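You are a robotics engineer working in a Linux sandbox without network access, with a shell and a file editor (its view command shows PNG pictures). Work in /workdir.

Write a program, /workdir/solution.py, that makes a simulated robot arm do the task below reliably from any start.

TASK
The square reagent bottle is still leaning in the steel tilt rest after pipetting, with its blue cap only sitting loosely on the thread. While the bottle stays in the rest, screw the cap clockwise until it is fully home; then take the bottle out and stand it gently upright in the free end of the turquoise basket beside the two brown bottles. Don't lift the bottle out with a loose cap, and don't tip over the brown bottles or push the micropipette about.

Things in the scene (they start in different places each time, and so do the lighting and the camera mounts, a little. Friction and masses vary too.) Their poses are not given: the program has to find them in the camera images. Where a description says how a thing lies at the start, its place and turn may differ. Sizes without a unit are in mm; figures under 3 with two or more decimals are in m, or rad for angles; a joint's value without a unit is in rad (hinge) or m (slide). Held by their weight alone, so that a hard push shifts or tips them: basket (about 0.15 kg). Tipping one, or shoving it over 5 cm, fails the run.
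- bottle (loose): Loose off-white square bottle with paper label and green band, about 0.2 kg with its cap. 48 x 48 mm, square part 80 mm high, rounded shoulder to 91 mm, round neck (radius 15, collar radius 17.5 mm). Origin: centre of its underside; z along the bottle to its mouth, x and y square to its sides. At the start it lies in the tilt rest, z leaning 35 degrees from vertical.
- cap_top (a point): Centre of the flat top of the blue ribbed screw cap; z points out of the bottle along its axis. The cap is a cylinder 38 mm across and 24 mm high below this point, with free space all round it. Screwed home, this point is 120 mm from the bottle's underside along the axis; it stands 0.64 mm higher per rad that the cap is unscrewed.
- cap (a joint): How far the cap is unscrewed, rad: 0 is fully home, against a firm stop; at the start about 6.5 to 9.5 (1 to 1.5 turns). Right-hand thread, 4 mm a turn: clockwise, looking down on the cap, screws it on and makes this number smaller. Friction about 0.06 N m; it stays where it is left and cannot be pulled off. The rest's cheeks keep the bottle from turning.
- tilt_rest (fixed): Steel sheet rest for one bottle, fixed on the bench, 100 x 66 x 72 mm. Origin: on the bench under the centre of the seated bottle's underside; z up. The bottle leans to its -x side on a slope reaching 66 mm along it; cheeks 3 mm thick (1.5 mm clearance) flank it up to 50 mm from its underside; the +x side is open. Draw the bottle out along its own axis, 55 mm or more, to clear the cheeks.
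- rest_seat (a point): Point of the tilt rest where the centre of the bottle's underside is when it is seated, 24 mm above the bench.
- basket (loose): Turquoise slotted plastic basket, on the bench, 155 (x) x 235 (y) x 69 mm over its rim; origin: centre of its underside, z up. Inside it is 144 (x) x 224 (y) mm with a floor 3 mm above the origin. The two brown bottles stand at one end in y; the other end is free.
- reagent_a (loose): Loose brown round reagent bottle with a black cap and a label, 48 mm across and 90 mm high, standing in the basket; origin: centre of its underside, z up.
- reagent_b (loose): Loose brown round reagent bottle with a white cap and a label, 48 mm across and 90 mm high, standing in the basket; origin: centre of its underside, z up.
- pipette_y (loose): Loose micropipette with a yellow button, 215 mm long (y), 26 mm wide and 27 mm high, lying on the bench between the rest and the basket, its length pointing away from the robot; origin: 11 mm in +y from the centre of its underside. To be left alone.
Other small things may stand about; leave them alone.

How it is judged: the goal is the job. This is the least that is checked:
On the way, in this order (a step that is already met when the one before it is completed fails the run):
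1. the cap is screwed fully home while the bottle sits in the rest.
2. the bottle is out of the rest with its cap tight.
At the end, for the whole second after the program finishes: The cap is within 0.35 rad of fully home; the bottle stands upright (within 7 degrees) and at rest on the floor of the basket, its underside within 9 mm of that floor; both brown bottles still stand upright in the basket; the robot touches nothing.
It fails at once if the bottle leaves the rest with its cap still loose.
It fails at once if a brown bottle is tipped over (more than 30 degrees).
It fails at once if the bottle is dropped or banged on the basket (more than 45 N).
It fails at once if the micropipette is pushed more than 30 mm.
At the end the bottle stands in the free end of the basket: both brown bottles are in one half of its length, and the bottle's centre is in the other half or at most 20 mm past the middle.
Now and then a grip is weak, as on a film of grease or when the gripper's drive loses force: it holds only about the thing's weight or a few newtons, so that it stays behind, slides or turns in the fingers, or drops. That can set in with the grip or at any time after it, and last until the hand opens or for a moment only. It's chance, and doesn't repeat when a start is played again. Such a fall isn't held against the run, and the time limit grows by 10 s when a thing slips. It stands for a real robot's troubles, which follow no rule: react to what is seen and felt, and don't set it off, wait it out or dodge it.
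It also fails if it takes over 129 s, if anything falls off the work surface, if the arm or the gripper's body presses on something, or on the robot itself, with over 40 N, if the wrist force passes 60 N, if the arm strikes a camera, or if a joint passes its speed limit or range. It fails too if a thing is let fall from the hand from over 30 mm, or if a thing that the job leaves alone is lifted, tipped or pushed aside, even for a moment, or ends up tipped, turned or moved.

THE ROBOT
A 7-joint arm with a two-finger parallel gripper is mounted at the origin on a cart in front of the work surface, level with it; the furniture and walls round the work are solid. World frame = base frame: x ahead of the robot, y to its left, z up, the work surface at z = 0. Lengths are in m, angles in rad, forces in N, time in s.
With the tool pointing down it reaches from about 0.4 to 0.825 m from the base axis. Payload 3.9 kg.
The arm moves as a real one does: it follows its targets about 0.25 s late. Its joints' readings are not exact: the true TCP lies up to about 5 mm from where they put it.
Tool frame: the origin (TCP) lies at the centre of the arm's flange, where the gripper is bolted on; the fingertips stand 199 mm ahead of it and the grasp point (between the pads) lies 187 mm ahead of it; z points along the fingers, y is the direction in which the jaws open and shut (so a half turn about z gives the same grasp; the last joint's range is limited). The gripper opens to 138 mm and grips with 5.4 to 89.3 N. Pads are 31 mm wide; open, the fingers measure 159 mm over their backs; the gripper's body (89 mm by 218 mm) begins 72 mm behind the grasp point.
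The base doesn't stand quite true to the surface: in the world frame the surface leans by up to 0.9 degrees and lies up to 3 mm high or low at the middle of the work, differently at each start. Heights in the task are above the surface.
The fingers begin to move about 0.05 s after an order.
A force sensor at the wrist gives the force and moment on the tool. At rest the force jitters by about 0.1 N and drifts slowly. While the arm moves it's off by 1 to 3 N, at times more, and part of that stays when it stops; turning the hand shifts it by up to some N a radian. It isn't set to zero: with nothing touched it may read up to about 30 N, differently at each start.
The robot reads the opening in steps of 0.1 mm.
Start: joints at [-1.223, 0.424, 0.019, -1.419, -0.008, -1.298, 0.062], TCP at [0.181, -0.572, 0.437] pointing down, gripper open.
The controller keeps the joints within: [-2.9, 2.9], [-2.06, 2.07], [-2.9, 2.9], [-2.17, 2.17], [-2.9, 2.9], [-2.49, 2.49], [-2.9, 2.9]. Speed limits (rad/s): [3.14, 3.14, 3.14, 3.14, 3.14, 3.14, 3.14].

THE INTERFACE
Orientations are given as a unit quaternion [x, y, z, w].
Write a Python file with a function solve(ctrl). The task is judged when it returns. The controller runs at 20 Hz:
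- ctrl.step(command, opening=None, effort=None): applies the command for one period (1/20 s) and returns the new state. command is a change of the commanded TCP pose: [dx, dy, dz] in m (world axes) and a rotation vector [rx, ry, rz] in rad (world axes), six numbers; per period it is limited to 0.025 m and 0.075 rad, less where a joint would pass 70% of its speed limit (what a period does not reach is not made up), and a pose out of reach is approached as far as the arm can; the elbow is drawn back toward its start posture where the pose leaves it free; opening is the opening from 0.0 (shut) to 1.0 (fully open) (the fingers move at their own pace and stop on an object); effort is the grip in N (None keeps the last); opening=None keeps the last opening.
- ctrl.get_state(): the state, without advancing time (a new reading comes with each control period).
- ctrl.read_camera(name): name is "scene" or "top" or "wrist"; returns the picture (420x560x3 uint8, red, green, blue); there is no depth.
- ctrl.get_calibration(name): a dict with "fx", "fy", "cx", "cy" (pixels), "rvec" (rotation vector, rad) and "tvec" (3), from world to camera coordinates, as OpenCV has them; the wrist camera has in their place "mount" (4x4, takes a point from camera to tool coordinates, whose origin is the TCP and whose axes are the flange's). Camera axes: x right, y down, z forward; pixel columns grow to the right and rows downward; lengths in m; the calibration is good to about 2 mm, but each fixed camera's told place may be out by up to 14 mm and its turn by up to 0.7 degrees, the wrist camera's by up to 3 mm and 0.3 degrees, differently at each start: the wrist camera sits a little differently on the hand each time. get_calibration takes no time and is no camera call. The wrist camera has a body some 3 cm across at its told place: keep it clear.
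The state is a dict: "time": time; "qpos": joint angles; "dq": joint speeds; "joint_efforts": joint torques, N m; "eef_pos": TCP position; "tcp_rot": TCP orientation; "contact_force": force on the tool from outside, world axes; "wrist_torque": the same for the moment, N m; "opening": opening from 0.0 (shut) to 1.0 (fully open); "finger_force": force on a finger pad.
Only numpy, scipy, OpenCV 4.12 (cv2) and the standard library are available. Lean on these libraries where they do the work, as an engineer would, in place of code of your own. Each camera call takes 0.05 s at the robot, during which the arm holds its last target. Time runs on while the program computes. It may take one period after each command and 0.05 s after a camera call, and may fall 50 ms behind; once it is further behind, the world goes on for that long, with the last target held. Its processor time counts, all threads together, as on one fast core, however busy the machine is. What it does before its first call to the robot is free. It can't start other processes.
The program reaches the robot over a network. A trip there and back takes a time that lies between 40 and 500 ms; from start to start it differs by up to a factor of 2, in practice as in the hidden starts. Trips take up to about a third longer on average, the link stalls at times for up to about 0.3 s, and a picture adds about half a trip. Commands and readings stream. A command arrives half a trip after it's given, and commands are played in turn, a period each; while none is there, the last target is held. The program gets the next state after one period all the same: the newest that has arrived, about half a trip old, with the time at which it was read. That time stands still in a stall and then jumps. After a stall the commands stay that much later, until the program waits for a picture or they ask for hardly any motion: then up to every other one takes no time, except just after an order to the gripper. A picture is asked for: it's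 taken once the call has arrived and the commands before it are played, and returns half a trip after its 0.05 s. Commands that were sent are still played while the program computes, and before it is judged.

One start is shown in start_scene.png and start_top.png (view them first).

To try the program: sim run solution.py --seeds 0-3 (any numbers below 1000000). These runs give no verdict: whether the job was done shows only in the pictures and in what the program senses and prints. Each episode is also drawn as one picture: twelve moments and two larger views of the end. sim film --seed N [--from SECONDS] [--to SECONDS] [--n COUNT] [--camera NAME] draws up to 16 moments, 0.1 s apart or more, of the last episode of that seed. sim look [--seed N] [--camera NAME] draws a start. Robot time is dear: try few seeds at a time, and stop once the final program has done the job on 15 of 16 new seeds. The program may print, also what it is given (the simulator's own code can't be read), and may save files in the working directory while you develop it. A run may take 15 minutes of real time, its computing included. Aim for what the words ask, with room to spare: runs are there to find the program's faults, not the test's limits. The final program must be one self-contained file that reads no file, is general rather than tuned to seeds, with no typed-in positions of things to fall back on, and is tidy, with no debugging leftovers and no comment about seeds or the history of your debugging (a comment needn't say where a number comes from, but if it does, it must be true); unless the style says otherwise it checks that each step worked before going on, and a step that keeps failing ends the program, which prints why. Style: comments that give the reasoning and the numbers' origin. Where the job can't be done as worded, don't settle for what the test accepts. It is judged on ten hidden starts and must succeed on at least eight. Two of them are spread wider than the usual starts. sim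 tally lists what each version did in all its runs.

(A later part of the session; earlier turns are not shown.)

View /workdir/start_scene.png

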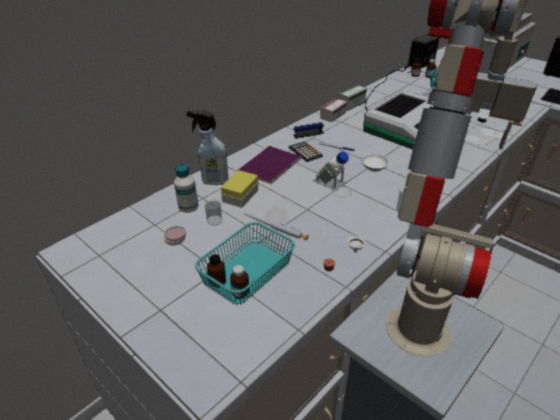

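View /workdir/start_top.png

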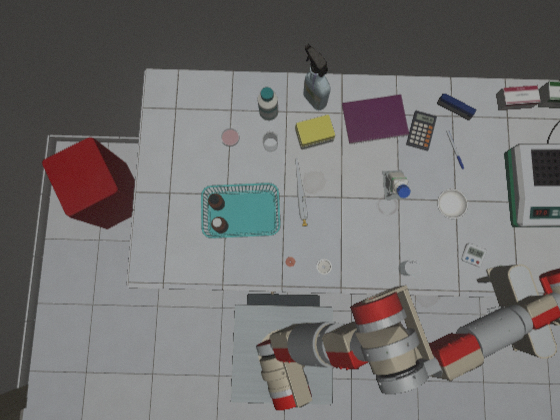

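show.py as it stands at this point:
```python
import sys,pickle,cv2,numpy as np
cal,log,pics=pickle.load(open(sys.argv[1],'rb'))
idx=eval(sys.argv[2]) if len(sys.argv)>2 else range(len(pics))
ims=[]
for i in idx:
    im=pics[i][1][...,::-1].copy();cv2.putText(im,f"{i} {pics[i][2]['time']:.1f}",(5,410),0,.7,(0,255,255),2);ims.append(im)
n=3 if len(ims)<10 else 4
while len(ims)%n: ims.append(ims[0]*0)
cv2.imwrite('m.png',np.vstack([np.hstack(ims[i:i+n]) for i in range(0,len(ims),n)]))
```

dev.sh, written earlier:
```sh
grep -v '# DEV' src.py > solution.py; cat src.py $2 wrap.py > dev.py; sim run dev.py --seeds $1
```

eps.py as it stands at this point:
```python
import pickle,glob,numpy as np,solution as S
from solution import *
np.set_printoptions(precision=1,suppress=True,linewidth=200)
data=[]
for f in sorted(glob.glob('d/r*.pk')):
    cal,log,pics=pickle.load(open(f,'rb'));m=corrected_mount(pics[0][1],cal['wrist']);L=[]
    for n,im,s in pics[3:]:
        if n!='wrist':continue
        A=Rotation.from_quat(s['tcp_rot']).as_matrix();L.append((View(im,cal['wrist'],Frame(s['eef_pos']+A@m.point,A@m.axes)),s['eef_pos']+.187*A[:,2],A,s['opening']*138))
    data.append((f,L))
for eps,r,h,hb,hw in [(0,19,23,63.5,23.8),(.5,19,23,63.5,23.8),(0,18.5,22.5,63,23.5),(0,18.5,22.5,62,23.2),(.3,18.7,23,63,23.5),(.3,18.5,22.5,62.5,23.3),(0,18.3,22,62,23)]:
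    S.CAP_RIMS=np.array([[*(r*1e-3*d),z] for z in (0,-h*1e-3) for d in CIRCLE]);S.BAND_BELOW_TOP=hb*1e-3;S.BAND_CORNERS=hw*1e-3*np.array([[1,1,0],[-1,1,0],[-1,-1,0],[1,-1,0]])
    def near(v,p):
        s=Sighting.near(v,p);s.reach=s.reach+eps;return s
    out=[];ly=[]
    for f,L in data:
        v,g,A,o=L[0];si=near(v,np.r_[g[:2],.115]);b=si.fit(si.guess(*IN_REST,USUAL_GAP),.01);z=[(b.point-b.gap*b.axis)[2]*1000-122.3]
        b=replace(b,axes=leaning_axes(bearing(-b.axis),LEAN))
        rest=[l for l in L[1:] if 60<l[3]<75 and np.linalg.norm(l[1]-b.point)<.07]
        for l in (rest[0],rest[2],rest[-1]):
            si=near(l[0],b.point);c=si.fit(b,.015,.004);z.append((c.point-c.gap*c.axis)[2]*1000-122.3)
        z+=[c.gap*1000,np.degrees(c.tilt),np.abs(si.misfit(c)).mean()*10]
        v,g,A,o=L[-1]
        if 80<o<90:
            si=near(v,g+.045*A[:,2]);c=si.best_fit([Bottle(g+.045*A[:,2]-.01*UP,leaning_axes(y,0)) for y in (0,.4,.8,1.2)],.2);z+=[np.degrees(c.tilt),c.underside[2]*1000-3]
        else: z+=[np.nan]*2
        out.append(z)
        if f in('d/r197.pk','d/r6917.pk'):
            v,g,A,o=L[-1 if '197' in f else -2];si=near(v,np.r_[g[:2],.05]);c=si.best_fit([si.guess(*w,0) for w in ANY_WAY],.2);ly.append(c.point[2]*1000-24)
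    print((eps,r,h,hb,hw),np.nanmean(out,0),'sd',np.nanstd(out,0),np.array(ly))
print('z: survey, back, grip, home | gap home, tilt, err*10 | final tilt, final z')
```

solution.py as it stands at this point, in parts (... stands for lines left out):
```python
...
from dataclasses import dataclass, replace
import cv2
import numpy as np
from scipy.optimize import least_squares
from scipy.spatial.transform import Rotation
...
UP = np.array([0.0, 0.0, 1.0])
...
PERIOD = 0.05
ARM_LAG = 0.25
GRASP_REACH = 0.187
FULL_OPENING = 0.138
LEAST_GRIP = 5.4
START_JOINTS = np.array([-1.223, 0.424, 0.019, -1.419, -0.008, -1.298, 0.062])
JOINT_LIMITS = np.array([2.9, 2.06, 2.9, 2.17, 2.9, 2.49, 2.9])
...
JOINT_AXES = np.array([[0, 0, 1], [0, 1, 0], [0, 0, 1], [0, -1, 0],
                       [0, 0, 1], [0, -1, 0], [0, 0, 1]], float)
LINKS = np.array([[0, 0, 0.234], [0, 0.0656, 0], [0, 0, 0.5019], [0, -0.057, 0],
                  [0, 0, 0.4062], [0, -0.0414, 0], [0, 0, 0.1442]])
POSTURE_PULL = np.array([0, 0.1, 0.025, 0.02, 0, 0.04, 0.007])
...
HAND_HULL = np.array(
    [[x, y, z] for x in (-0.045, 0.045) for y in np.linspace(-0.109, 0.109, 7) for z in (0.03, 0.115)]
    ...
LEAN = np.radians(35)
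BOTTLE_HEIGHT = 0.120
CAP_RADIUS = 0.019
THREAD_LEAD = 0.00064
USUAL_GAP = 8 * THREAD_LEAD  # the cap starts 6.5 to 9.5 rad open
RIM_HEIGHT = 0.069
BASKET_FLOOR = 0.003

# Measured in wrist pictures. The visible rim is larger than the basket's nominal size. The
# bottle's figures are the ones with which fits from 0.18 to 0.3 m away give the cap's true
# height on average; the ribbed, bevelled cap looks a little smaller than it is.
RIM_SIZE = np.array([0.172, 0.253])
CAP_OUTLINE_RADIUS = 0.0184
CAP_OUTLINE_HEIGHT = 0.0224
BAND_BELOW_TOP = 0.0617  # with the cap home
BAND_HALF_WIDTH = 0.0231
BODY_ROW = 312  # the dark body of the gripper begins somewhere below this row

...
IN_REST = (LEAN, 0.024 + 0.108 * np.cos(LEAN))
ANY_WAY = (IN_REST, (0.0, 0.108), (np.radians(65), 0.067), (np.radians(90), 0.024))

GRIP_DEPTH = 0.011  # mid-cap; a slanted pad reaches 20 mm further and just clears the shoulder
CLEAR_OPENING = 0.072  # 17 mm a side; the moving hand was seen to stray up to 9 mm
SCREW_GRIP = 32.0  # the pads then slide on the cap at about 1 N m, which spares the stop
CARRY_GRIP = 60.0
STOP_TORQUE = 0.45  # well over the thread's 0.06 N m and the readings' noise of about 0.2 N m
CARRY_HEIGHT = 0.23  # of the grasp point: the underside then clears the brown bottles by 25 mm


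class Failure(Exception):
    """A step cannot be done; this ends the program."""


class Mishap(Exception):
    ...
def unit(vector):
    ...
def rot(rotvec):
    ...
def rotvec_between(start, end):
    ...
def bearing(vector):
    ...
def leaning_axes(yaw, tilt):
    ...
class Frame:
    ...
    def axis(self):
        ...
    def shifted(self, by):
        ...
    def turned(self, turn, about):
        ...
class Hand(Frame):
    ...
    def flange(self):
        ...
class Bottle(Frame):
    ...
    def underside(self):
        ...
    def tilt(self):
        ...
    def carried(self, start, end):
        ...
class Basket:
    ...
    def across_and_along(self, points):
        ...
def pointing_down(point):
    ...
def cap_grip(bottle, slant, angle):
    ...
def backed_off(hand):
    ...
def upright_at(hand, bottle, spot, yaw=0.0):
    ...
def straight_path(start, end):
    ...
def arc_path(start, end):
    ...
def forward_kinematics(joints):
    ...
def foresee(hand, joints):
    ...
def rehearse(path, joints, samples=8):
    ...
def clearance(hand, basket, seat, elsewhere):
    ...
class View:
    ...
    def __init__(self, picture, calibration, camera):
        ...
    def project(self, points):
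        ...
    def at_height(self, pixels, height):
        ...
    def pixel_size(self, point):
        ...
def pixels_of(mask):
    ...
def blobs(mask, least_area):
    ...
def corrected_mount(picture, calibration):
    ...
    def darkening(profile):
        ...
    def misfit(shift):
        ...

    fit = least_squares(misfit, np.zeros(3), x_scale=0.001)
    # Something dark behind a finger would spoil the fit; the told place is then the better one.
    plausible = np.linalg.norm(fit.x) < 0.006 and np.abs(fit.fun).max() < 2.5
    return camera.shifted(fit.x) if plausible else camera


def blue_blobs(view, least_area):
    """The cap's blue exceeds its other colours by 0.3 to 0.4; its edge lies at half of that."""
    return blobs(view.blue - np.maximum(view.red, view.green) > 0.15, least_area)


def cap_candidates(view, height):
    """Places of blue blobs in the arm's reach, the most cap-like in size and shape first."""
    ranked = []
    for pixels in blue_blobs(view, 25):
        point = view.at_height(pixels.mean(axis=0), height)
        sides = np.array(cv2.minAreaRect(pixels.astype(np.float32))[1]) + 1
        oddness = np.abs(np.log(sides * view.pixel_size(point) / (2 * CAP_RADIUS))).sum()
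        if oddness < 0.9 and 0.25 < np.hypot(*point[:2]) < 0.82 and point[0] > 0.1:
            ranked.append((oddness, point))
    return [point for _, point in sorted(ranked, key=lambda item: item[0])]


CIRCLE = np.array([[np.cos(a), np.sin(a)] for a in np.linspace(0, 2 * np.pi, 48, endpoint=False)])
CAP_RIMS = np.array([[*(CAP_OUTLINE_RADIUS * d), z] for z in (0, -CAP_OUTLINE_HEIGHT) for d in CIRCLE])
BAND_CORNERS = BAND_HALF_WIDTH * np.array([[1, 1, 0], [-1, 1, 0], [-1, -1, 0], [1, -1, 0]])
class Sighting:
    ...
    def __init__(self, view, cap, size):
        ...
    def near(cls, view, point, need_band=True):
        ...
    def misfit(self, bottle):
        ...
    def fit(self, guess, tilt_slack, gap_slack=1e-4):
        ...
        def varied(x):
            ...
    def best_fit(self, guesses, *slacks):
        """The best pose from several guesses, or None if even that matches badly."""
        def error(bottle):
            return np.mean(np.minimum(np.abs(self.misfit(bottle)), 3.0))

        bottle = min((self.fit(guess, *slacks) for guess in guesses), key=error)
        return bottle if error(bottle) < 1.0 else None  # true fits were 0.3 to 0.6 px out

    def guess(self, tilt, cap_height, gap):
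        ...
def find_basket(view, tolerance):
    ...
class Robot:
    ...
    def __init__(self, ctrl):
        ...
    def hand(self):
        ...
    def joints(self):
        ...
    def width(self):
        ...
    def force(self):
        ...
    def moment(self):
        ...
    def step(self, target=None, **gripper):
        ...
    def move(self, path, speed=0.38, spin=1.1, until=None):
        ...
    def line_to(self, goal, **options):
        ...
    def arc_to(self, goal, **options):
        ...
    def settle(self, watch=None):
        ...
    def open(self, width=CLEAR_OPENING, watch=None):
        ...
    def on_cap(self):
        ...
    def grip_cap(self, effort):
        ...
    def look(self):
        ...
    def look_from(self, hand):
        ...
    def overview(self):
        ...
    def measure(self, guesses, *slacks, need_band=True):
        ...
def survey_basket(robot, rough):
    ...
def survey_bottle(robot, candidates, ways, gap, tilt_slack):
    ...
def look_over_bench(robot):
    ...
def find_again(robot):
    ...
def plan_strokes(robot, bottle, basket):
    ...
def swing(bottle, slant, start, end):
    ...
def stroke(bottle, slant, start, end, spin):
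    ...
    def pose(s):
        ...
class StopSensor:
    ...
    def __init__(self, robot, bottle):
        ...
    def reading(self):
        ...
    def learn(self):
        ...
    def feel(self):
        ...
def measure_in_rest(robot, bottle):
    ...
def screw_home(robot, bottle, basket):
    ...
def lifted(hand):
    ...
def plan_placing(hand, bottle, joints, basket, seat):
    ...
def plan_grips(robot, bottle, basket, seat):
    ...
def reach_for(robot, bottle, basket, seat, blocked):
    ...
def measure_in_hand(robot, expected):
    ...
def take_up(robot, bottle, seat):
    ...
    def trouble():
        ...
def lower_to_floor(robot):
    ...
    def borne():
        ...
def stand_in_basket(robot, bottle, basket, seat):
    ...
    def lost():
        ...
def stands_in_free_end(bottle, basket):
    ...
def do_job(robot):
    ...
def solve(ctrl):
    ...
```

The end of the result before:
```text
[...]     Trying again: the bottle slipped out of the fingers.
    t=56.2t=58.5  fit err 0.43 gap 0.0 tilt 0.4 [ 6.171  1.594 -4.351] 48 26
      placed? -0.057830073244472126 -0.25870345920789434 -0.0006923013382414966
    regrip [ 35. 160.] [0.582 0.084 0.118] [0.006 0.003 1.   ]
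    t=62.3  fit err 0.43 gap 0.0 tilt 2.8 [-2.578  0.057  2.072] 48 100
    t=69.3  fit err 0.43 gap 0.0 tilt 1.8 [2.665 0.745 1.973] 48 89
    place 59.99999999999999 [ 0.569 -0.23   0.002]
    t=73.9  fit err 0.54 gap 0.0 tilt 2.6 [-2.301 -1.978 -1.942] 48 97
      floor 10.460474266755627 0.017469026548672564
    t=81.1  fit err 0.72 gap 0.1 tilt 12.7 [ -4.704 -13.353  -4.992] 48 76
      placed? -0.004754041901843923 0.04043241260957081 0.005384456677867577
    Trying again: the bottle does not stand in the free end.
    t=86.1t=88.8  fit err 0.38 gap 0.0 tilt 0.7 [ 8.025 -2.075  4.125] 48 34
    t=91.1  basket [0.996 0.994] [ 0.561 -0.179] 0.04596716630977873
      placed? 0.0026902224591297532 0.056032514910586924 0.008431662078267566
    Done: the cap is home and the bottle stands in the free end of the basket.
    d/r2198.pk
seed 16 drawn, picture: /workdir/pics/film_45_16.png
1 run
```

```bash
cd /workdir; python3 show.py d/r2198.pk "[-5,-4,-2]"; sim film --seed 16 --from 78.2 --to 81.8 --n 12 --camera wrist
```

View /workdir/m.png

```text
picture: /workdir/pics/part_0_16.png
```

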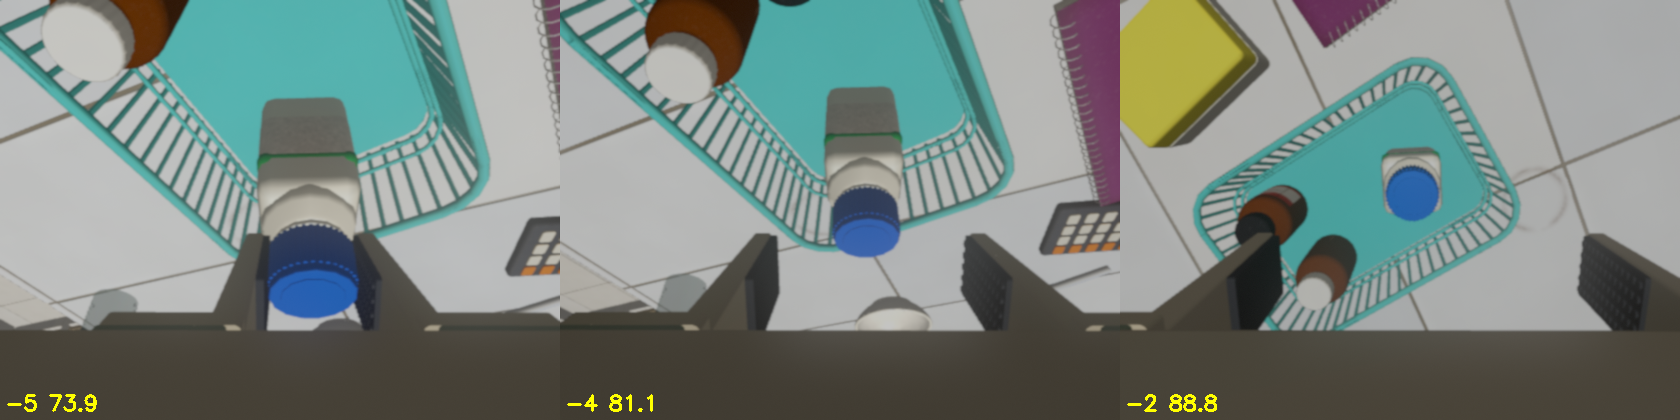

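```bash
cd /workdir; python3 - <<'E'
s=open('src.py').read()
def rep(a,b,new):
    global s
    i=s.index(a);j=s.index(b,i);s=s[:i]+new+s[j:]
rep("def blue_blobs","def cap_candidates",'''def blue_blobs(view, least_area):
    """The cap's blue exceeds its other colours by 0.3 or more in the light, and by as little as
    0.13 in the shade. Its edge lies where the excess is half of what it is close by."""
    excess = view.blue - np.maximum(view.red, view.green)
    close_by = cv2.dilate(cv2.blur(excess, (3, 3)), np.ones((7, 7)))
    return blobs(excess > np.clip(close_by / 2, 0.075, 0.15), least_area)


''')
s=s.replace("RIM_SIZE = np.array([0.172, 0.253])","RIM_SIZE = np.array([0.1705, 0.2505])")
open('src.py','w').write(s)
E
grep -v '# DEV' src.py > solution.py
sed -i 's/^for eps,r,h,hb,hw in .*/for eps,r,h,hb,hw in [(0,18.4,22.4,61.7,23.1),(0,18.5,22.6,62,23.2)]:/' eps.py; sed -i "s/if f in('d\/r197.pk','d\/r6917.pk')/if 0/; s/if 80<o<90/if 80<o<90 and '6917' not in f/" eps.py; python3 eps.py; python3 off.py | head -3
python3 - <<'E'
import pickle,cv2,numpy as np
from src import *
np.set_printoptions(precision=2,suppress=True)
cal,log,pics=pickle.load(open('d/r2198.pk','rb'));m=corrected_mount(pics[0][1],cal['wrist']);ims=[]
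for i in (-5,-4):
    n,im,s=pics[i];A=Rotation.from_quat(s['tcp_rot']).as_matrix();v=View(im,cal['wrist'],Frame(s['eef_pos']+A@m.point,A@m.axes));g=s['eef_pos']+.187*A[:,2]
    e=v.blue-np.maximum(v.red,v.green);print(e[190:320:4,308])
    P=g+(i==-4)*(.045*A[:,2]-.02*UP)+.011*UP
    Sighting.near(v,P).best_fit([Bottle(P,leaning_axes(y,0)) for y in (0,.4,.8,1.2)],.2)
    o=im[...,::-1].copy()
    for b in blue_blobs(v,25): o[b[:,1],b[:,0],2]=255
    ims.append(o)
cv2.imwrite('m.png',np.hstack(ims))
E
```

View /workdir/m.png

```text
(0, 18.4, 22.4, 61.7, 23.1) [-0.6  0.6 -0.9  0.1  0.  34.8  5.2  0.9 -0.5] sd [2.7 2.9 2.8 2.8 0.4 0.3 0.4 0.6 2.8] []
(0, 18.5, 22.6, 62, 23.2) [-2.1 -0.4 -1.6 -0.9  0.2 34.8  5.2  1.1 -1.3] sd [2.7 2.8 2.8 2.8 0.5 0.3 0.4 0.7 2.9] []
z: survey, back, grip, home | gap home, tilt, err*10 | final tilt, final z
10 Basket(centre=array([ 0.46,  0.31, -0.01]), to_free_end=array([ 0.16, -0.99,  0.  ])) [array([ 0.45, -0.15,  0.11]), array([ 0.25, -0.12,  0.11])]
[0.44 0.34 0.13] 0.09 [ 30.  80. -70.] [0.03 0.42 0.43] True
[ 90.  95. 120. 130. 160.]
[-0.06 -0.08 -0.08 -0.08 -0.08 -0.08 -0.08 -0.06 -0.04  0.12  0.15  0.15
  0.15  0.16  0.17  0.18  0.18  0.19  0.26  0.2   0.33  0.43  0.42  0.44
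  0.44  0.44  0.44  0.44  0.44  0.44  0.43  0.43  0.16]
  fit err 0.51 gap -0.0 tilt 2.3 [1.34 3.99 1.64] 48 97
[ 0.14  0.15  0.15  0.15  0.16  0.16  0.18  0.29  0.41  0.37  0.41  0.41
  0.41  0.41  0.4   0.4   0.39  0.04  0.01  0.01  0.01  0.    0.01  0.
  0.    0.   -0.    0.   -0.01 -0.01 -0.02 -0.06 -0.05]
  fit err 0.37 gap 0.0 tilt 0.4 [-1.67 -3.8   3.96] 48 76
```

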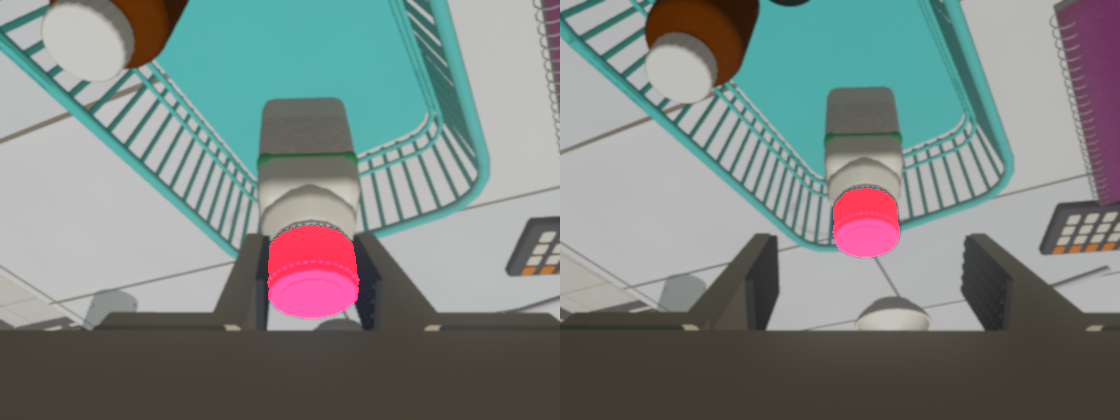

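```bash
cd /workdir; python3 - <<'E'
s=open('src.py').read()
def rep(a,b,new):
    global s
    i=s.index(a);j=s.index(b,i);s=s[:i]+new+s[j:]
rep("    close_by = cv2.dilate","def cap_candidates",'''    level = cv2.blur(excess, (3, 3))
    saturated = level > np.maximum(0.22 * view.blue, 0.1)  # unlike white things in bluish light
    close_by = cv2.dilate(level * saturated, np.ones((7, 7)))
    return blobs((close_by > 0) & (excess > np.minimum(close_by / 2, 0.15)), least_area)


''')
open('src.py','w').write(s)
E
grep -v '# DEV' src.py > solution.py; python3 eps.py | head -1; python3 off.py | head -2; awk 'length>105' solution.py; sed -n '/^# -* the robot/,$p' solution.py
```

```text
(0, 18.4, 22.4, 61.7, 23.1) [-0.6  0.6 -0.9  0.1  0.  34.8  5.2  0.9 -0.5] sd [2.7 2.9 2.8 2.8 0.4 0.3 0.4 0.6 2.8] []
[0.44 0.34 0.13] 0.09 [ 30.  80. -70.] [0.03 0.42 0.43] True
[ 90.  95. 120. 130. 160.]
# ---------------------------------------------------------------- the robot

class Robot:
    """Keeps the commanded pose, since commands are changes of it, and reads the sensors."""

    def __init__(self, ctrl):
        self.ctrl = ctrl
        self.state = ctrl.get_state()
        self.target = forward_kinematics(START_JOINTS)[0]
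        self.wrist = ctrl.get_calibration("wrist")
        self.mount = corrected_mount(ctrl.read_camera("wrist"), self.wrist)

    @property
    def hand(self):
        axes = Rotation.from_quat(self.state["tcp_rot"]).as_matrix()
        return Hand(self.state["eef_pos"] + GRASP_REACH * axes[:, 2], axes)

    @property
    def joints(self):
        return np.array(self.state["qpos"])

    @property
    def width(self):
        return self.state["opening"] * FULL_OPENING

    @property
    def force(self):
        return np.array(self.state["contact_force"])

    @property
    def moment(self):
        """The moment about the grasp point, to which a force on the cap adds nothing."""
        return self.state["wrist_torque"] - np.cross(GRASP_REACH * self.hand.axis, self.force)

    def step(self, target=None, **gripper):
        target = target or self.target
        turn = rotvec_between(self.target.axes, target.axes)
        self.state = self.ctrl.step(np.r_[target.flange - self.target.flange, turn], **gripper)
        self.target = target

    def move(self, path, speed=0.38, spin=1.1, until=None):
        """Follows a path with smooth ramps; True if `until` ended it early. The paces stay
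        under the controller's 0.5 m/s and 1.5 rad/s, beyond which motion would be lost."""
        poses = [path(s) for s in np.linspace(0, 1, 9)]
        cruise = 8 * max(max(np.linalg.norm(b.flange - a.flange) / speed,
                             np.linalg.norm(b.point - a.point) / speed,
                             np.linalg.norm(rotvec_between(a.axes, b.axes)) / spin)
                         for a, b in zip(poses, poses[1:]))
        ramp = np.hanning(round(min(0.6, 0.15 + cruise) / PERIOD) + 2)[1:-1]
        pace = np.convolve(np.ones(int(cruise / PERIOD) + 1), ramp)
        for s in np.cumsum(pace) / pace.sum():
            self.step(path(s))
            if until and until():
                return True
        return False

    def line_to(self, goal, **options):
        return self.move(straight_path(self.target, goal), **options)

    def arc_to(self, goal, **options):
        return self.move(arc_path(self.target, goal), **options)

    def settle(self, watch=None):
        """Holds until the readings show the hand at rest near its target, 1.5 s at most."""
        trail = {}  # by the readings' time, as that stands still while the link stalls
        for _ in range(30):
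            self.step()
            if watch:
                watch()
            hand = self.hand
            trail[self.state["time"]] = np.r_[hand.point, hand.flange]
            if (len(trail) > 8 and np.ptp(list(trail.values())[-3:], axis=0).max() < 0.0005
                    and np.linalg.norm(hand.flange - self.target.flange) < 0.005):
                return
        # A free hand that stays well off its target means that the controller dropped some motion.
        if not self.on_cap() and np.linalg.norm(self.hand.flange - self.target.flange) > 0.008:
            if np.abs(self.state["dq"]).max() < 0.05:
                self.target = self.hand

    def open(self, width=CLEAR_OPENING, watch=None):
        for _ in range(40):
            self.step(opening=width / FULL_OPENING)
            if watch:
                watch()
            if self.width > width - 0.012:
                return
        raise Failure("the fingers do not open")

    def on_cap(self):
        return abs(self.width - 2 * CAP_RADIUS) < 0.005

    def grip_cap(self, effort):
        """Shuts the fingers; True once they press on something as wide as the cap."""
        for _ in range(30):
            self.step(opening=0.0, effort=effort)
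            if self.on_cap() and self.state["finger_force"] > 0.6 * effort:
                return True
        return False

    def look(self):
        picture = self.ctrl.read_camera("wrist")
        self.state = self.ctrl.get_state()
        hand = self.hand
        camera = Frame(hand.flange + hand.axes @ self.mount.point, hand.axes @ self.mount.axes)
        return View(picture, self.wrist, camera)

    def look_from(self, hand):
        self.arc_to(hand)
        self.settle()
        return self.look()

    def overview(self):
        calibration = self.ctrl.get_calibration("top")
        axes = rot(np.ravel(calibration["rvec"])).T
        camera = Frame(-axes @ np.ravel(calibration["tvec"]), axes)
        return View(self.ctrl.read_camera("top"), calibration, camera)

    def measure(self, guesses, *slacks, need_band=True):
        """The bottle's pose from where the hand is, or None if two pictures do not show it.
        In grips of negative slant the gripper's body hides the band, and the cap must do."""
        for _ in range(2):
            sighting = Sighting.near(self.look(), guesses[0].point, need_band)
            bottle = sighting and sighting.best_fit(guesses, *slacks)
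            if bottle:
                return bottle
        return None


# ---------------------------------------------------------------- finding things

def survey_basket(robot, rough):
    """Looks straight down on the basket; the top camera alone may be 30 mm out."""
    across = np.cross(rough.to_free_end, UP)
    across *= np.sign(across @ rough.centre)
    axes = np.column_stack([across, np.cross(-UP, across), -UP])
    # From these heights the whole rim fits into the part of the picture above the fingers.
    for height in (0.33, 0.39):
        place = np.r_[rough.centre[:2], height] - robot.mount.point[0] * across
        basket = find_basket(robot.look_from(Hand(place, axes)), 0.04)
        if basket:
            return basket
    raise Failure("the wrist camera does not find the basket")


def survey_bottle(robot, candidates, ways, gap, tilt_slack):
    """Looks down on each candidate in turn until one is the bottle; None if none is."""
    for point in candidates[:3]:
        sighting = Sighting.near(robot.look_from(pointing_down(np.r_[point[:2], 0.24])), point)
        bottle = sighting and sighting.best_fit([sighting.guess(*way, gap) for way in ways], tilt_slack)
        if bottle:
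            return bottle
    return None


def look_over_bench(robot):
    """The rough basket and the bottle's possible places, from the top camera."""
    for _ in range(2):
        view = robot.overview()
        basket, candidates = find_basket(view, 0.2), cap_candidates(view, IN_REST[1])
        if basket and candidates:
            return basket, candidates
        # The arm may be hiding one of them: swing it further away from the bench.
        robot.arc_to(robot.target.turned(rot(-0.4 * UP), np.zeros(3)))
        robot.settle()
    raise Failure("the top camera does not show both the basket and a blue cap")


def find_again(robot):
    """Finds the bottle after a mishap: first under the hand, then with the top camera."""
    robot.open(FULL_OPENING)
    above = np.r_[robot.target.point[:2], 0.33]
    robot.line_to(replace(robot.target, point=above))
    candidates = cap_candidates(robot.look_from(pointing_down(above)), 0.06)
    bottle = survey_bottle(robot, candidates, ANY_WAY, 0.0, 0.2)
    if not bottle:
        robot.arc_to(forward_kinematics(START_JOINTS)[0])
        robot.settle()
        bottle = survey_bottle(robot, cap_candidates(robot.overview(), 0.06), ANY_WAY, 0.0, 0.2)
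    if not bottle:
        raise Failure("the bottle cannot be found again")
    return bottle


# ---------------------------------------------------------------- screwing the cap home

def plan_strokes(robot, bottle, basket):
    """The slant of the grip, and the angles at which a clockwise stroke starts and ends.

    More slant keeps the wrist further from the shoulder but swings the arm more, so the least
    slant that allows a stroke of 120 degrees is taken, or else the one with the longest stroke.
    """
    angles = np.radians(np.arange(-80, 81, 5))
    middle = len(angles) // 2
    longest, chosen = [], None
    for slant in np.radians([30, 37, 45, 52]):
        start, _ = rehearse(arc_path(robot.target, cap_grip(bottle, slant, 0)), robot.joints, 4)
        usable = np.zeros(len(angles), bool)
        for outward in (range(middle, len(angles)), range(middle, -1, -1)):
            joints = start
            for i in outward:
                hand = cap_grip(bottle, slant, angles[i])
                joints, margin = foresee(hand, joints)
                # Small things of unknown height may stand about, so the hand keeps well up.
                usable[i] = margin > 0.05 and clearance(hand, basket, bottle.underside, 0.085) > 0
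        found = np.flatnonzero(usable)
        run = max(np.split(found, np.flatnonzero(np.diff(found) > 1) + 1), key=len)
        if len(run) > len(longest):
            longest, chosen = angles[run], slant
        if len(longest) > 24:
            break
    if len(longest) < 9:
        raise Failure("the arm cannot swing round the cap where it is")
    return chosen, longest[-1], longest[0]


def swing(bottle, slant, start, end):
    return lambda s: cap_grip(bottle, slant, start + s * (end - start))


def stroke(bottle, slant, start, end, spin):
    """A swing with the cap in the fingers. It sinks with the thread, and it is led outward by
    as much as the lagging arm cuts the corner, which would press the bottle into the rest."""
    wrist_radius = (GRASP_REACH + LINKS[-1, 2]) * np.sin(slant)
    corner = wrist_radius * (spin * ARM_LAG) ** 2 / 2

    def pose(s):
        hand = swing(bottle, slant, start, end)(s)
        outward = unit(np.cross(bottle.axis, hand.axes[:, 1]))
        lead = corner * min(1.0, 8 * s, 8 * (1 - s))
        return hand.shifted(lead * outward - s * (start - end) * THREAD_LEAD * bottle.axis)

    return pose


class StopSensor:
    """Feels for the cap's stop. The hand's weight and the sensor's offset change the reading
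    as the hand swings, so they are learnt on each empty swing back and taken off."""

    def __init__(self, robot, bottle):
        self.robot, self.bottle = robot, bottle
        self.empty, self.torques = [], {}
        self.felt = False

    def reading(self):
        """The torque about the cap's axis, after 1, cos and sin of the hand's angle round it."""
        direction = unit((self.robot.hand.axis @ self.bottle.axes)[:2])
        return np.r_[1.0, direction, self.robot.moment @ self.bottle.axis]

    def learn(self):
        self.empty.append(self.reading())

    def feel(self):
        empty, reading = np.array(self.empty), self.reading()
        weights = np.linalg.lstsq(empty[:, :3], empty[:, 3], rcond=1e-3)[0]
        self.torques[self.robot.state["time"]] = reading[3] - reading[:3] @ weights
        latest = list(self.torques.values())[-3:]
        self.felt |= len(latest) == 3 and min(latest) > STOP_TORQUE
        return self.felt


def measure_in_rest(robot, bottle):
    """The cap's place and gap anew, or None. Play in the joints shifts the place by up to 13 mm
    with the arm's pose, so it is measured where the grip is made. The rest's direction is kept."""
    seen = robot.measure([bottle], 0.015, 0.001)
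    if seen and np.linalg.norm(seen.point - bottle.point) > 0.03:
        raise Failure("the bottle has left its place in the rest")
    return seen and replace(seen, axes=bottle.axes)


def screw_home(robot, bottle, basket):
    """Returns the bottle, and the slant and angle of a grip in easy reach, with the open
    fingers round the tight cap in that grip."""
    slant, start, end = plan_strokes(robot, bottle, basket)
    robot.step(opening=CLEAR_OPENING / FULL_OPENING)
    robot.arc_to(backed_off(cap_grip(bottle, slant, end)))
    robot.settle()
    # Should a picture be unclear, the last estimate serves: the grip on the cap checks it.
    bottle = measure_in_rest(robot, bottle) or bottle
    robot.line_to(cap_grip(bottle, slant, end), speed=0.1)
    angle, stops, misses, spin = end, 0, 0, 0.85
    # Only the stop tells that the cap is home: in a weak grip the hand turns without it.
    for _ in range(int(9.5 / (start - end)) + 6):
        sensor = StopSensor(robot, bottle)
        robot.move(swing(bottle, slant, angle, start), until=sensor.learn)
        robot.settle(sensor.learn)
        bottle, angle = measure_in_rest(robot, bottle) or bottle, start
        robot.line_to(cap_grip(bottle, slant, start), speed=0.05)
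        if not robot.grip_cap(SCREW_GRIP):
            misses += 1
            if misses > 3:
                raise Failure("the fingers do not get hold of the cap")
            robot.open()
            continue
        robot.move(stroke(bottle, slant, start, end, spin), spin=spin, until=sensor.feel)
        # Let the arm catch up, then ease the grip off: a wrist wound up against the stop
        # would snap round near its speed limit if the fingers simply opened.
        for effort in np.r_[np.full(4, SCREW_GRIP), np.linspace(SCREW_GRIP, LEAST_GRIP, 10)]:
            robot.step(effort=effort)
            sensor.feel()
        robot.open(watch=sensor.feel)
        angle = bearing(-robot.target.axis @ bottle.axes)
        sunk = np.clip((start - angle) * THREAD_LEAD, 0, max(bottle.gap, 0))
        bottle = replace(bottle.shifted(-sunk * bottle.axis), gap=bottle.gap - sunk)
        if sensor.felt:
            stops += 1
            robot.move(swing(bottle, slant, angle, (start + end) / 2))
            robot.settle()
            seen, angle = measure_in_rest(robot, bottle), (start + end) / 2
            bottle = seen or bottle
            # The gap, which is seen to within 1 mm, must agree; or else a second stroke must.
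            if (seen and seen.gap < 0.001) or stops > 1:
                return replace(bottle, gap=0.0), slant, angle
    raise Failure("the cap does not come home")


# ---------------------------------------------------------------- moving the bottle

def lifted(hand):
    return replace(hand, point=np.r_[hand.point[:2], CARRY_HEIGHT])


def plan_placing(hand, bottle, joints, basket, seat):
    """The spot in the basket and the turn about the vertical for a bottle held like this, or
    None. The first spot is near the middle of the free half. The second, nearer its end, lets
    a hand that holds the bottle from the side keep its body outside the rim, low over the
    bench but still above the pipette (27 mm)."""
    for along, lowest in ((0.05, 0.05), (0.072, 0.0275)):
        spot = basket.centre + along * basket.to_free_end + BASKET_FLOOR * UP
        options = []
        for yaw in np.radians(np.arange(-180, 180, 30)):
            down = upright_at(hand, bottle, spot, yaw)
            if clearance(down, basket, seat, lowest) < 0:
                continue
            path = arc_path(hand, lifted(down))
            above, on_the_way = rehearse(path, joints)
            _, lowering = rehearse(straight_path(path(1), down), above, 2)
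            if min(on_the_way, lowering) > 0.03:
                # Prefer room at the joints and little turning, and keep the hand from
                # reaching far over the bench, where tall things may stand.
                overreach = max(np.hypot(*down.flange[:2]) - 0.62, 0)
                options.append((min(lowering, 0.4) - 0.1 * abs(yaw) - 3 * overreach, yaw))
        if options:
            return spot, max(options)[1]
    return None


def plan_grips(robot, bottle, basket, seat):
    """Yields grips (slant, angle) in which the bottle can be taken up as it lies now and stood
    in the basket, the least slanted first."""
    tips = np.array([[x, y, 0.012] for x in (-0.0155, 0.0155) for y in (-0.046, 0.046)])
    for slant in np.radians([35, 50, -50, 65, -65, 78, -78, 84, -84, 89, -89]):
        options = []
        for angle in np.radians(np.arange(-180, 180, 20)):
            hand = cap_grip(bottle, slant, angle)
            # No fingertip may come further below the cap's middle than a lying bottle allows.
            if ((tips @ hand.axes[2]).min() < -max(hand.point[2] - 0.02, 0.021)
                    or clearance(hand, basket, seat, 0.035) < 0):
                continue
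            joints, margin = rehearse(arc_path(robot.target, hand), robot.joints)
            if margin > 0.03:
                turn = np.linalg.norm(rotvec_between(robot.target.axes, hand.axes))
                options.append((0.2 * turn - min(margin, 0.3), angle, hand, joints))
        for _, angle, hand, joints in sorted(options, key=lambda option: option[0])[:2]:
            up = lifted(hand)
            if plan_placing(up, bottle.carried(hand, up), foresee(up, joints)[0], basket, seat):
                yield slant, angle
                break


def reach_for(robot, bottle, basket, seat, blocked):
    """Brings the open fingers round the cap of a bottle that lies anywhere; returns the bottle.
    `blocked` collects the directions from which the fingers met something, to try others."""
    grip = next((grip for grip in plan_grips(robot, bottle, basket, seat)
                 if all(cap_grip(bottle, *grip).axis @ way < np.cos(0.4) for way in blocked)), None)
    if not grip:
        raise Failure("the arm cannot take the bottle as it lies now")
    robot.step(opening=0.056 / FULL_OPENING)  # narrow, as things may be close by
    ready = backed_off(cap_grip(bottle, *grip))
    robot.arc_to(lifted(ready))
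    robot.line_to(ready, speed=0.2)
    robot.settle()
    seen = robot.measure([bottle], 0.05, need_band=False)
    if not seen:
        raise Mishap("the bottle is not seen from close by")
    # Follow the small change of the bottle's axis without turning round it.
    turn = Rotation.align_vectors([seen.axis], [bottle.axis])[0].as_matrix()
    hand = Hand(seen.point - GRIP_DEPTH * seen.axis, turn @ ready.axes)
    if seen.point[2] < 0.045:
        hand = hand.shifted(0.004 * UP)  # the fingertips would come within 5 mm of the bench
    tare = robot.force
    # Slowly, as a touch is acted on about 0.6 s late.
    if robot.line_to(hand, speed=0.014, until=lambda: np.linalg.norm(robot.force - tare) > 7):
        robot.line_to(ready, speed=0.1)
        blocked.append(hand.axis)
        raise Mishap("the fingers met something on their way to the cap")
    return seen


def measure_in_hand(robot, expected):
    """The held bottle's pose. In a weak grip it may have slid, or swung about the jaws' axis."""
    if not robot.on_cap():
        raise Mishap("the bottle slipped out of the fingers")
    hand = robot.hand
    swung = [expected.turned(rot(angle * hand.axes[:, 1]), hand.point) for angle in (0, -0.4, 0.4)]
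    return robot.measure(swung, 0.2, need_band=False) or expected


def take_up(robot, bottle, seat):
    """Grips the cap between the fingers and lifts the bottle; returns it as it is then held."""
    if not robot.grip_cap(CARRY_GRIP):
        raise Mishap("the fingers did not get hold of the cap")
    grip, tare = robot.target, robot.force

    def trouble():
        return not robot.on_cap() or np.linalg.norm(robot.force - tare) > 30

    in_rest = np.linalg.norm(bottle.underside - seat) < 0.03
    # Out of the rest along the bottle's own axis: 55 mm clear the cheeks.
    if ((in_rest and robot.line_to(grip.shifted(0.065 * bottle.axis), speed=0.07, until=trouble))
            or robot.line_to(lifted(robot.target), speed=0.15, until=trouble)):
        if robot.on_cap():
            robot.line_to(grip, speed=0.05)
        raise Mishap("the bottle stuck or stayed behind")
    robot.settle()
    return measure_in_hand(robot, bottle.carried(grip, robot.hand))


def lower_to_floor(robot):
    """Lowers the bottle until the floor bears it. Force is acted on about 0.6 s late and rises
    by about 3 N a mm, so 5 mm/s keeps the push near a third of the 45 N that count as a bang."""
    tare, lowest = robot.force[2], robot.target.shifted(-0.028 * UP)

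    def borne():
        return robot.force[2] - tare > 3.5

    for _ in range(4):
        robot.line_to(lowest, speed=0.005, until=lambda: borne() or not robot.on_cap())
        robot.settle()
        if borne():  # still so at rest, so it was no jolt of the moving arm
            return
        if not robot.on_cap():
            raise Mishap("the bottle slipped out of the fingers")
    raise Failure("the floor of the basket was not felt")


def stand_in_basket(robot, bottle, basket, seat):
    """Carries the held bottle over, sets it down and lets go; returns it as it is then seen."""
    held = robot.hand
    plan = plan_placing(held, bottle, robot.joints, basket, seat)
    if not plan:
        raise Failure("the arm cannot stand the bottle in the basket as it is held")
    spot, yaw = plan
    down = upright_at(held, bottle, spot, yaw)

    def lost():
        return not robot.on_cap()

    # The stop 30 mm over the floor leaves room for a bottle that has slid in the fingers.
    if (robot.arc_to(lifted(down), speed=0.3, spin=0.9, until=lost)
            or robot.line_to(down.shifted(0.03 * UP), speed=0.12, until=lost)):
        raise Mishap("the bottle slipped out of the fingers")
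    robot.settle()
    bottle = measure_in_hand(robot, bottle.carried(held, robot.hand))
    # The floor's height is known to a few mm; the slow descent starts 12 mm over it.
    held = robot.hand
    robot.line_to(upright_at(held, bottle, spot + 0.012 * UP), speed=0.05, spin=0.5)
    robot.settle()
    lower_to_floor(robot)
    bottle = bottle.carried(held, robot.hand)
    robot.open(0.085)
    robot.line_to(backed_off(robot.target).shifted(0.02 * UP), speed=0.12)
    robot.settle()
    bottle = robot.measure([bottle], 0.2, need_band=False)
    if not bottle:
        raise Mishap("the bottle is not seen where it was put")
    return bottle


def stands_in_free_end(bottle, basket):
    across, along = basket.across_and_along(bottle.underside)
    # A bottle standing free is level with the floor; its tilt is seen only to about 4 degrees.
    return (bottle.tilt < np.radians(8) and abs(across) < 0.06 and 0 < along < 0.1
            and abs(bottle.underside[2] - basket.centre[2] - BASKET_FLOOR) < 0.015)


def do_job(robot):
    rough_basket, candidates = look_over_bench(robot)
    basket = survey_basket(robot, rough_basket)
    bottle = survey_bottle(robot, candidates, [IN_REST], USUAL_GAP, 0.01)
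    if not bottle:
        raise Failure("no bottle is found leaning in the rest")
    bottle = replace(bottle, axes=leaning_axes(bearing(-bottle.axis), LEAN))
    bottle, slant, angle = screw_home(robot, bottle, basket)
    seat, blocked = bottle.underside, []
    robot.line_to(cap_grip(bottle, slant, angle), speed=0.05)
    for attempt in range(4):
        try:
            if attempt:
                bottle = reach_for(robot, bottle, basket, seat, blocked)
            bottle = stand_in_basket(robot, take_up(robot, bottle, seat), basket, seat)
            if stands_in_free_end(bottle, basket):
                return
            raise Mishap("the bottle does not stand in the free end")
        except Mishap as mishap:
            print(f"Trying again: {mishap}.")
        bottle = find_again(robot)
        if np.linalg.norm(bottle.underside - basket.centre) < 0.2:  # the fall may have shifted it
            basket = survey_basket(robot, basket)
        if stands_in_free_end(bottle, basket):
            return
    raise Failure("the bottle could not be stood in the basket in four tries")


def solve(ctrl):
    try:
        do_job(Robot(ctrl))
        print("Done: the cap is home and the bottle stands in the free end of the basket.")
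    except Failure as failure:
        print(f"Stopped: {failure}.")
```

```bash
cd /workdir; python3 - <<'E'
s=open('src.py').read()
def sub(a,new):
    global s
    assert s.count(a)==1,a;s=s.replace(a,new)
sub('''    robot.open(FULL_OPENING)
    above = np.r_[robot.target.point[:2], 0.33]
    robot.line_to(replace(robot.target, point=above))
''','''    robot.open()
    above = np.r_[robot.target.point[:2], 0.33]
    robot.line_to(replace(robot.target, point=above))
    robot.step(opening=1.0)  # takes the fingers out of the camera's way
''')
sub('''    raise Failure("the floor of the basket was not felt")''','''    raise Mishap("the floor of the basket was not felt")''')
sub('''    return robot.measure(swung, 0.2, need_band=False) or expected
''','''    bottle = robot.measure(swung, 0.2, need_band=False) or expected
    if np.linalg.norm(bottle.point - hand.point) > 0.035:
        raise Mishap("the cap is seen outside the fingers")
    return bottle
''')
sub('''Play in the joints shifts the place by up to 13 mm
    with the arm's pose, so it is measured''','''The joints' errors shift the place by a few mm
    with the arm's pose, so it is measured''')
sub("# true fits were 0.3 to 0.6 px out","# a true fit is typically 0.5 px out")
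sub("its tilt is seen only to about 4 degrees.","its tilt is seen to a few degrees only.")
sub("clears the brown bottles by 25 mm","clears the brown bottles by 28 mm")
sub("Hand(place, axes)), 0.04)","Hand(place, axes)), 0.05)")
sub('''        if not self.on_cap() and np.linalg.norm(self.hand.flange - self.target.flange) > 0.008:
            if np.abs(self.state["dq"]).max() < 0.05:
                print("RESYNC")  # DEV
                self.target = self.hand
''','''        if (not self.on_cap() and np.abs(self.state["dq"]).max() < 0.05
                and np.linalg.norm(self.hand.flange - self.target.flange) > 0.008):
            print("RESYNC")  # DEV
            self.target = self.hand
''')
open('src.py','w').write(s)
E
cat > tight.py <<'E'

def take_up(robot,bottle,seat):
    back=-robot.target.axis@bottle.axes;a=bearing(back);sl=np.arccos(back[2])
    robot.grip_cap(32.);robot.settle();t0=robot.moment@bottle.axis;L=[]
    def w():
        L.append((a-bearing(-robot.hand.axis@bottle.axes),robot.moment@bottle.axis-t0))
    robot.move(swing(bottle,sl,a,a-.3),spin=.15,until=w);robot.settle(w)
    print('TIGHT',np.array(L)[::5].T.round(2))
    for e in np.linspace(32,5.4,10): robot.step(effort=e)
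    robot.open();raise Failure('check over')
E
sh dev.sh 17 tight.py | grep -v 'basket \['
python3 - <<'E'
import pickle,glob,numpy as np
from solution import *
o=[]
for f in sorted(glob.glob('d/r*.pk')):
    cal,log,pics=pickle.load(open(f,'rb'));n,im,s=pics[3];v=View(im,cal['wrist'],None);g=(v.green-np.maximum(v.red,v.blue))[60:220,220:380];o.append(((g>.1).sum(),round(float(np.sort(g.ravel())[-60]),2)))
print(sorted((int(a),b) for a,b in o))
E
```

```text
seed 17: ran (64.65 s, 0.05 s of it while the program computed)
  peaks (forces smoothed over 0.04 s; joint_speed as a share of its limit): {'wrist_N': 19.24, 'joint_speed': 0.41}
  printed:
    t=9.5  fit err 0.35 gap 5.1 tilt 36.0 [ 0.619 -0.54   1.487] 48 97
    plan [ 30.  60. -80.] [ 0.538 -0.282  0.124] [-0.572 -0.042  0.819]
    t=13.1  fit err 0.38 gap 6.1 tilt 34.9 [ 1.115 -3.426  2.676] 48 77
    t=18.8  fit err 0.46 gap 6.3 tilt 35.3 [ 0.072  1.705 -1.55 ] 48 100
      stroke 2.44 False torque 0.09 force [ 1.  2. 17.  1.  1.  3.  5.  7. 10.  6. 11. 12.] 18
    t=29.0  fit err 0.47 gap 5.0 tilt 35.8 [-0.246 -0.894 -0.621] 45 86
      stroke 2.44 False torque 0.17 force [ 2.  3. 19.  1.  2.  2.  4.  6.  9.  5. 11. 12.] 20
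    t=39.2  fit err 0.48 gap 3.5 tilt 35.6 [ 0.072 -0.516  0.028] 45 87
      stroke 2.44 False torque 0.21 force [ 1.  2. 18.  2.  2.  3.  5.  5.  8.  6. 11. 13.] 20
    t=49.4  fit err 0.48 gap 1.7 tilt 35.6 [0.018 0.011 0.071] 45 87
      stroke 2.44 True torque 1.22 force [ 1.  2. 17.  3.  3.  3.  5.  6.  9.  9. 10. 10.] 19
    t=57.8  fit err 0.52 gap 0.4 tilt 35.0 [0.015 1.79  0.873] 48 84
    TIGHT [[-0.   -0.   -0.    0.01  0.03  0.07  0.1   0.14  0.17  0.21  0.25  0.28  0.3 ]
     [-0.02  0.02  0.02  0.04  0.03  0.1   0.31  0.86  1.07  1.33  1.23  1.47  1.33]]
    Stopped: check over.
    d/r4966.pk
seed 17 drawn, picture: /workdir/pics/film_46_17.png
1 run
[(158, 0.18), (160, 0.18), (171, 0.2), (183, 0.19), (188, 0.25), (189, 0.28), (193, 0.26), (197, 0.21), (198, 0.24), (198, 0.24), (201, 0.25), (207, 0.24), (208, 0.23), (221, 0.28), (222, 0.25), (222, 0.26), (225, 0.22), (225, 0.25)]
```

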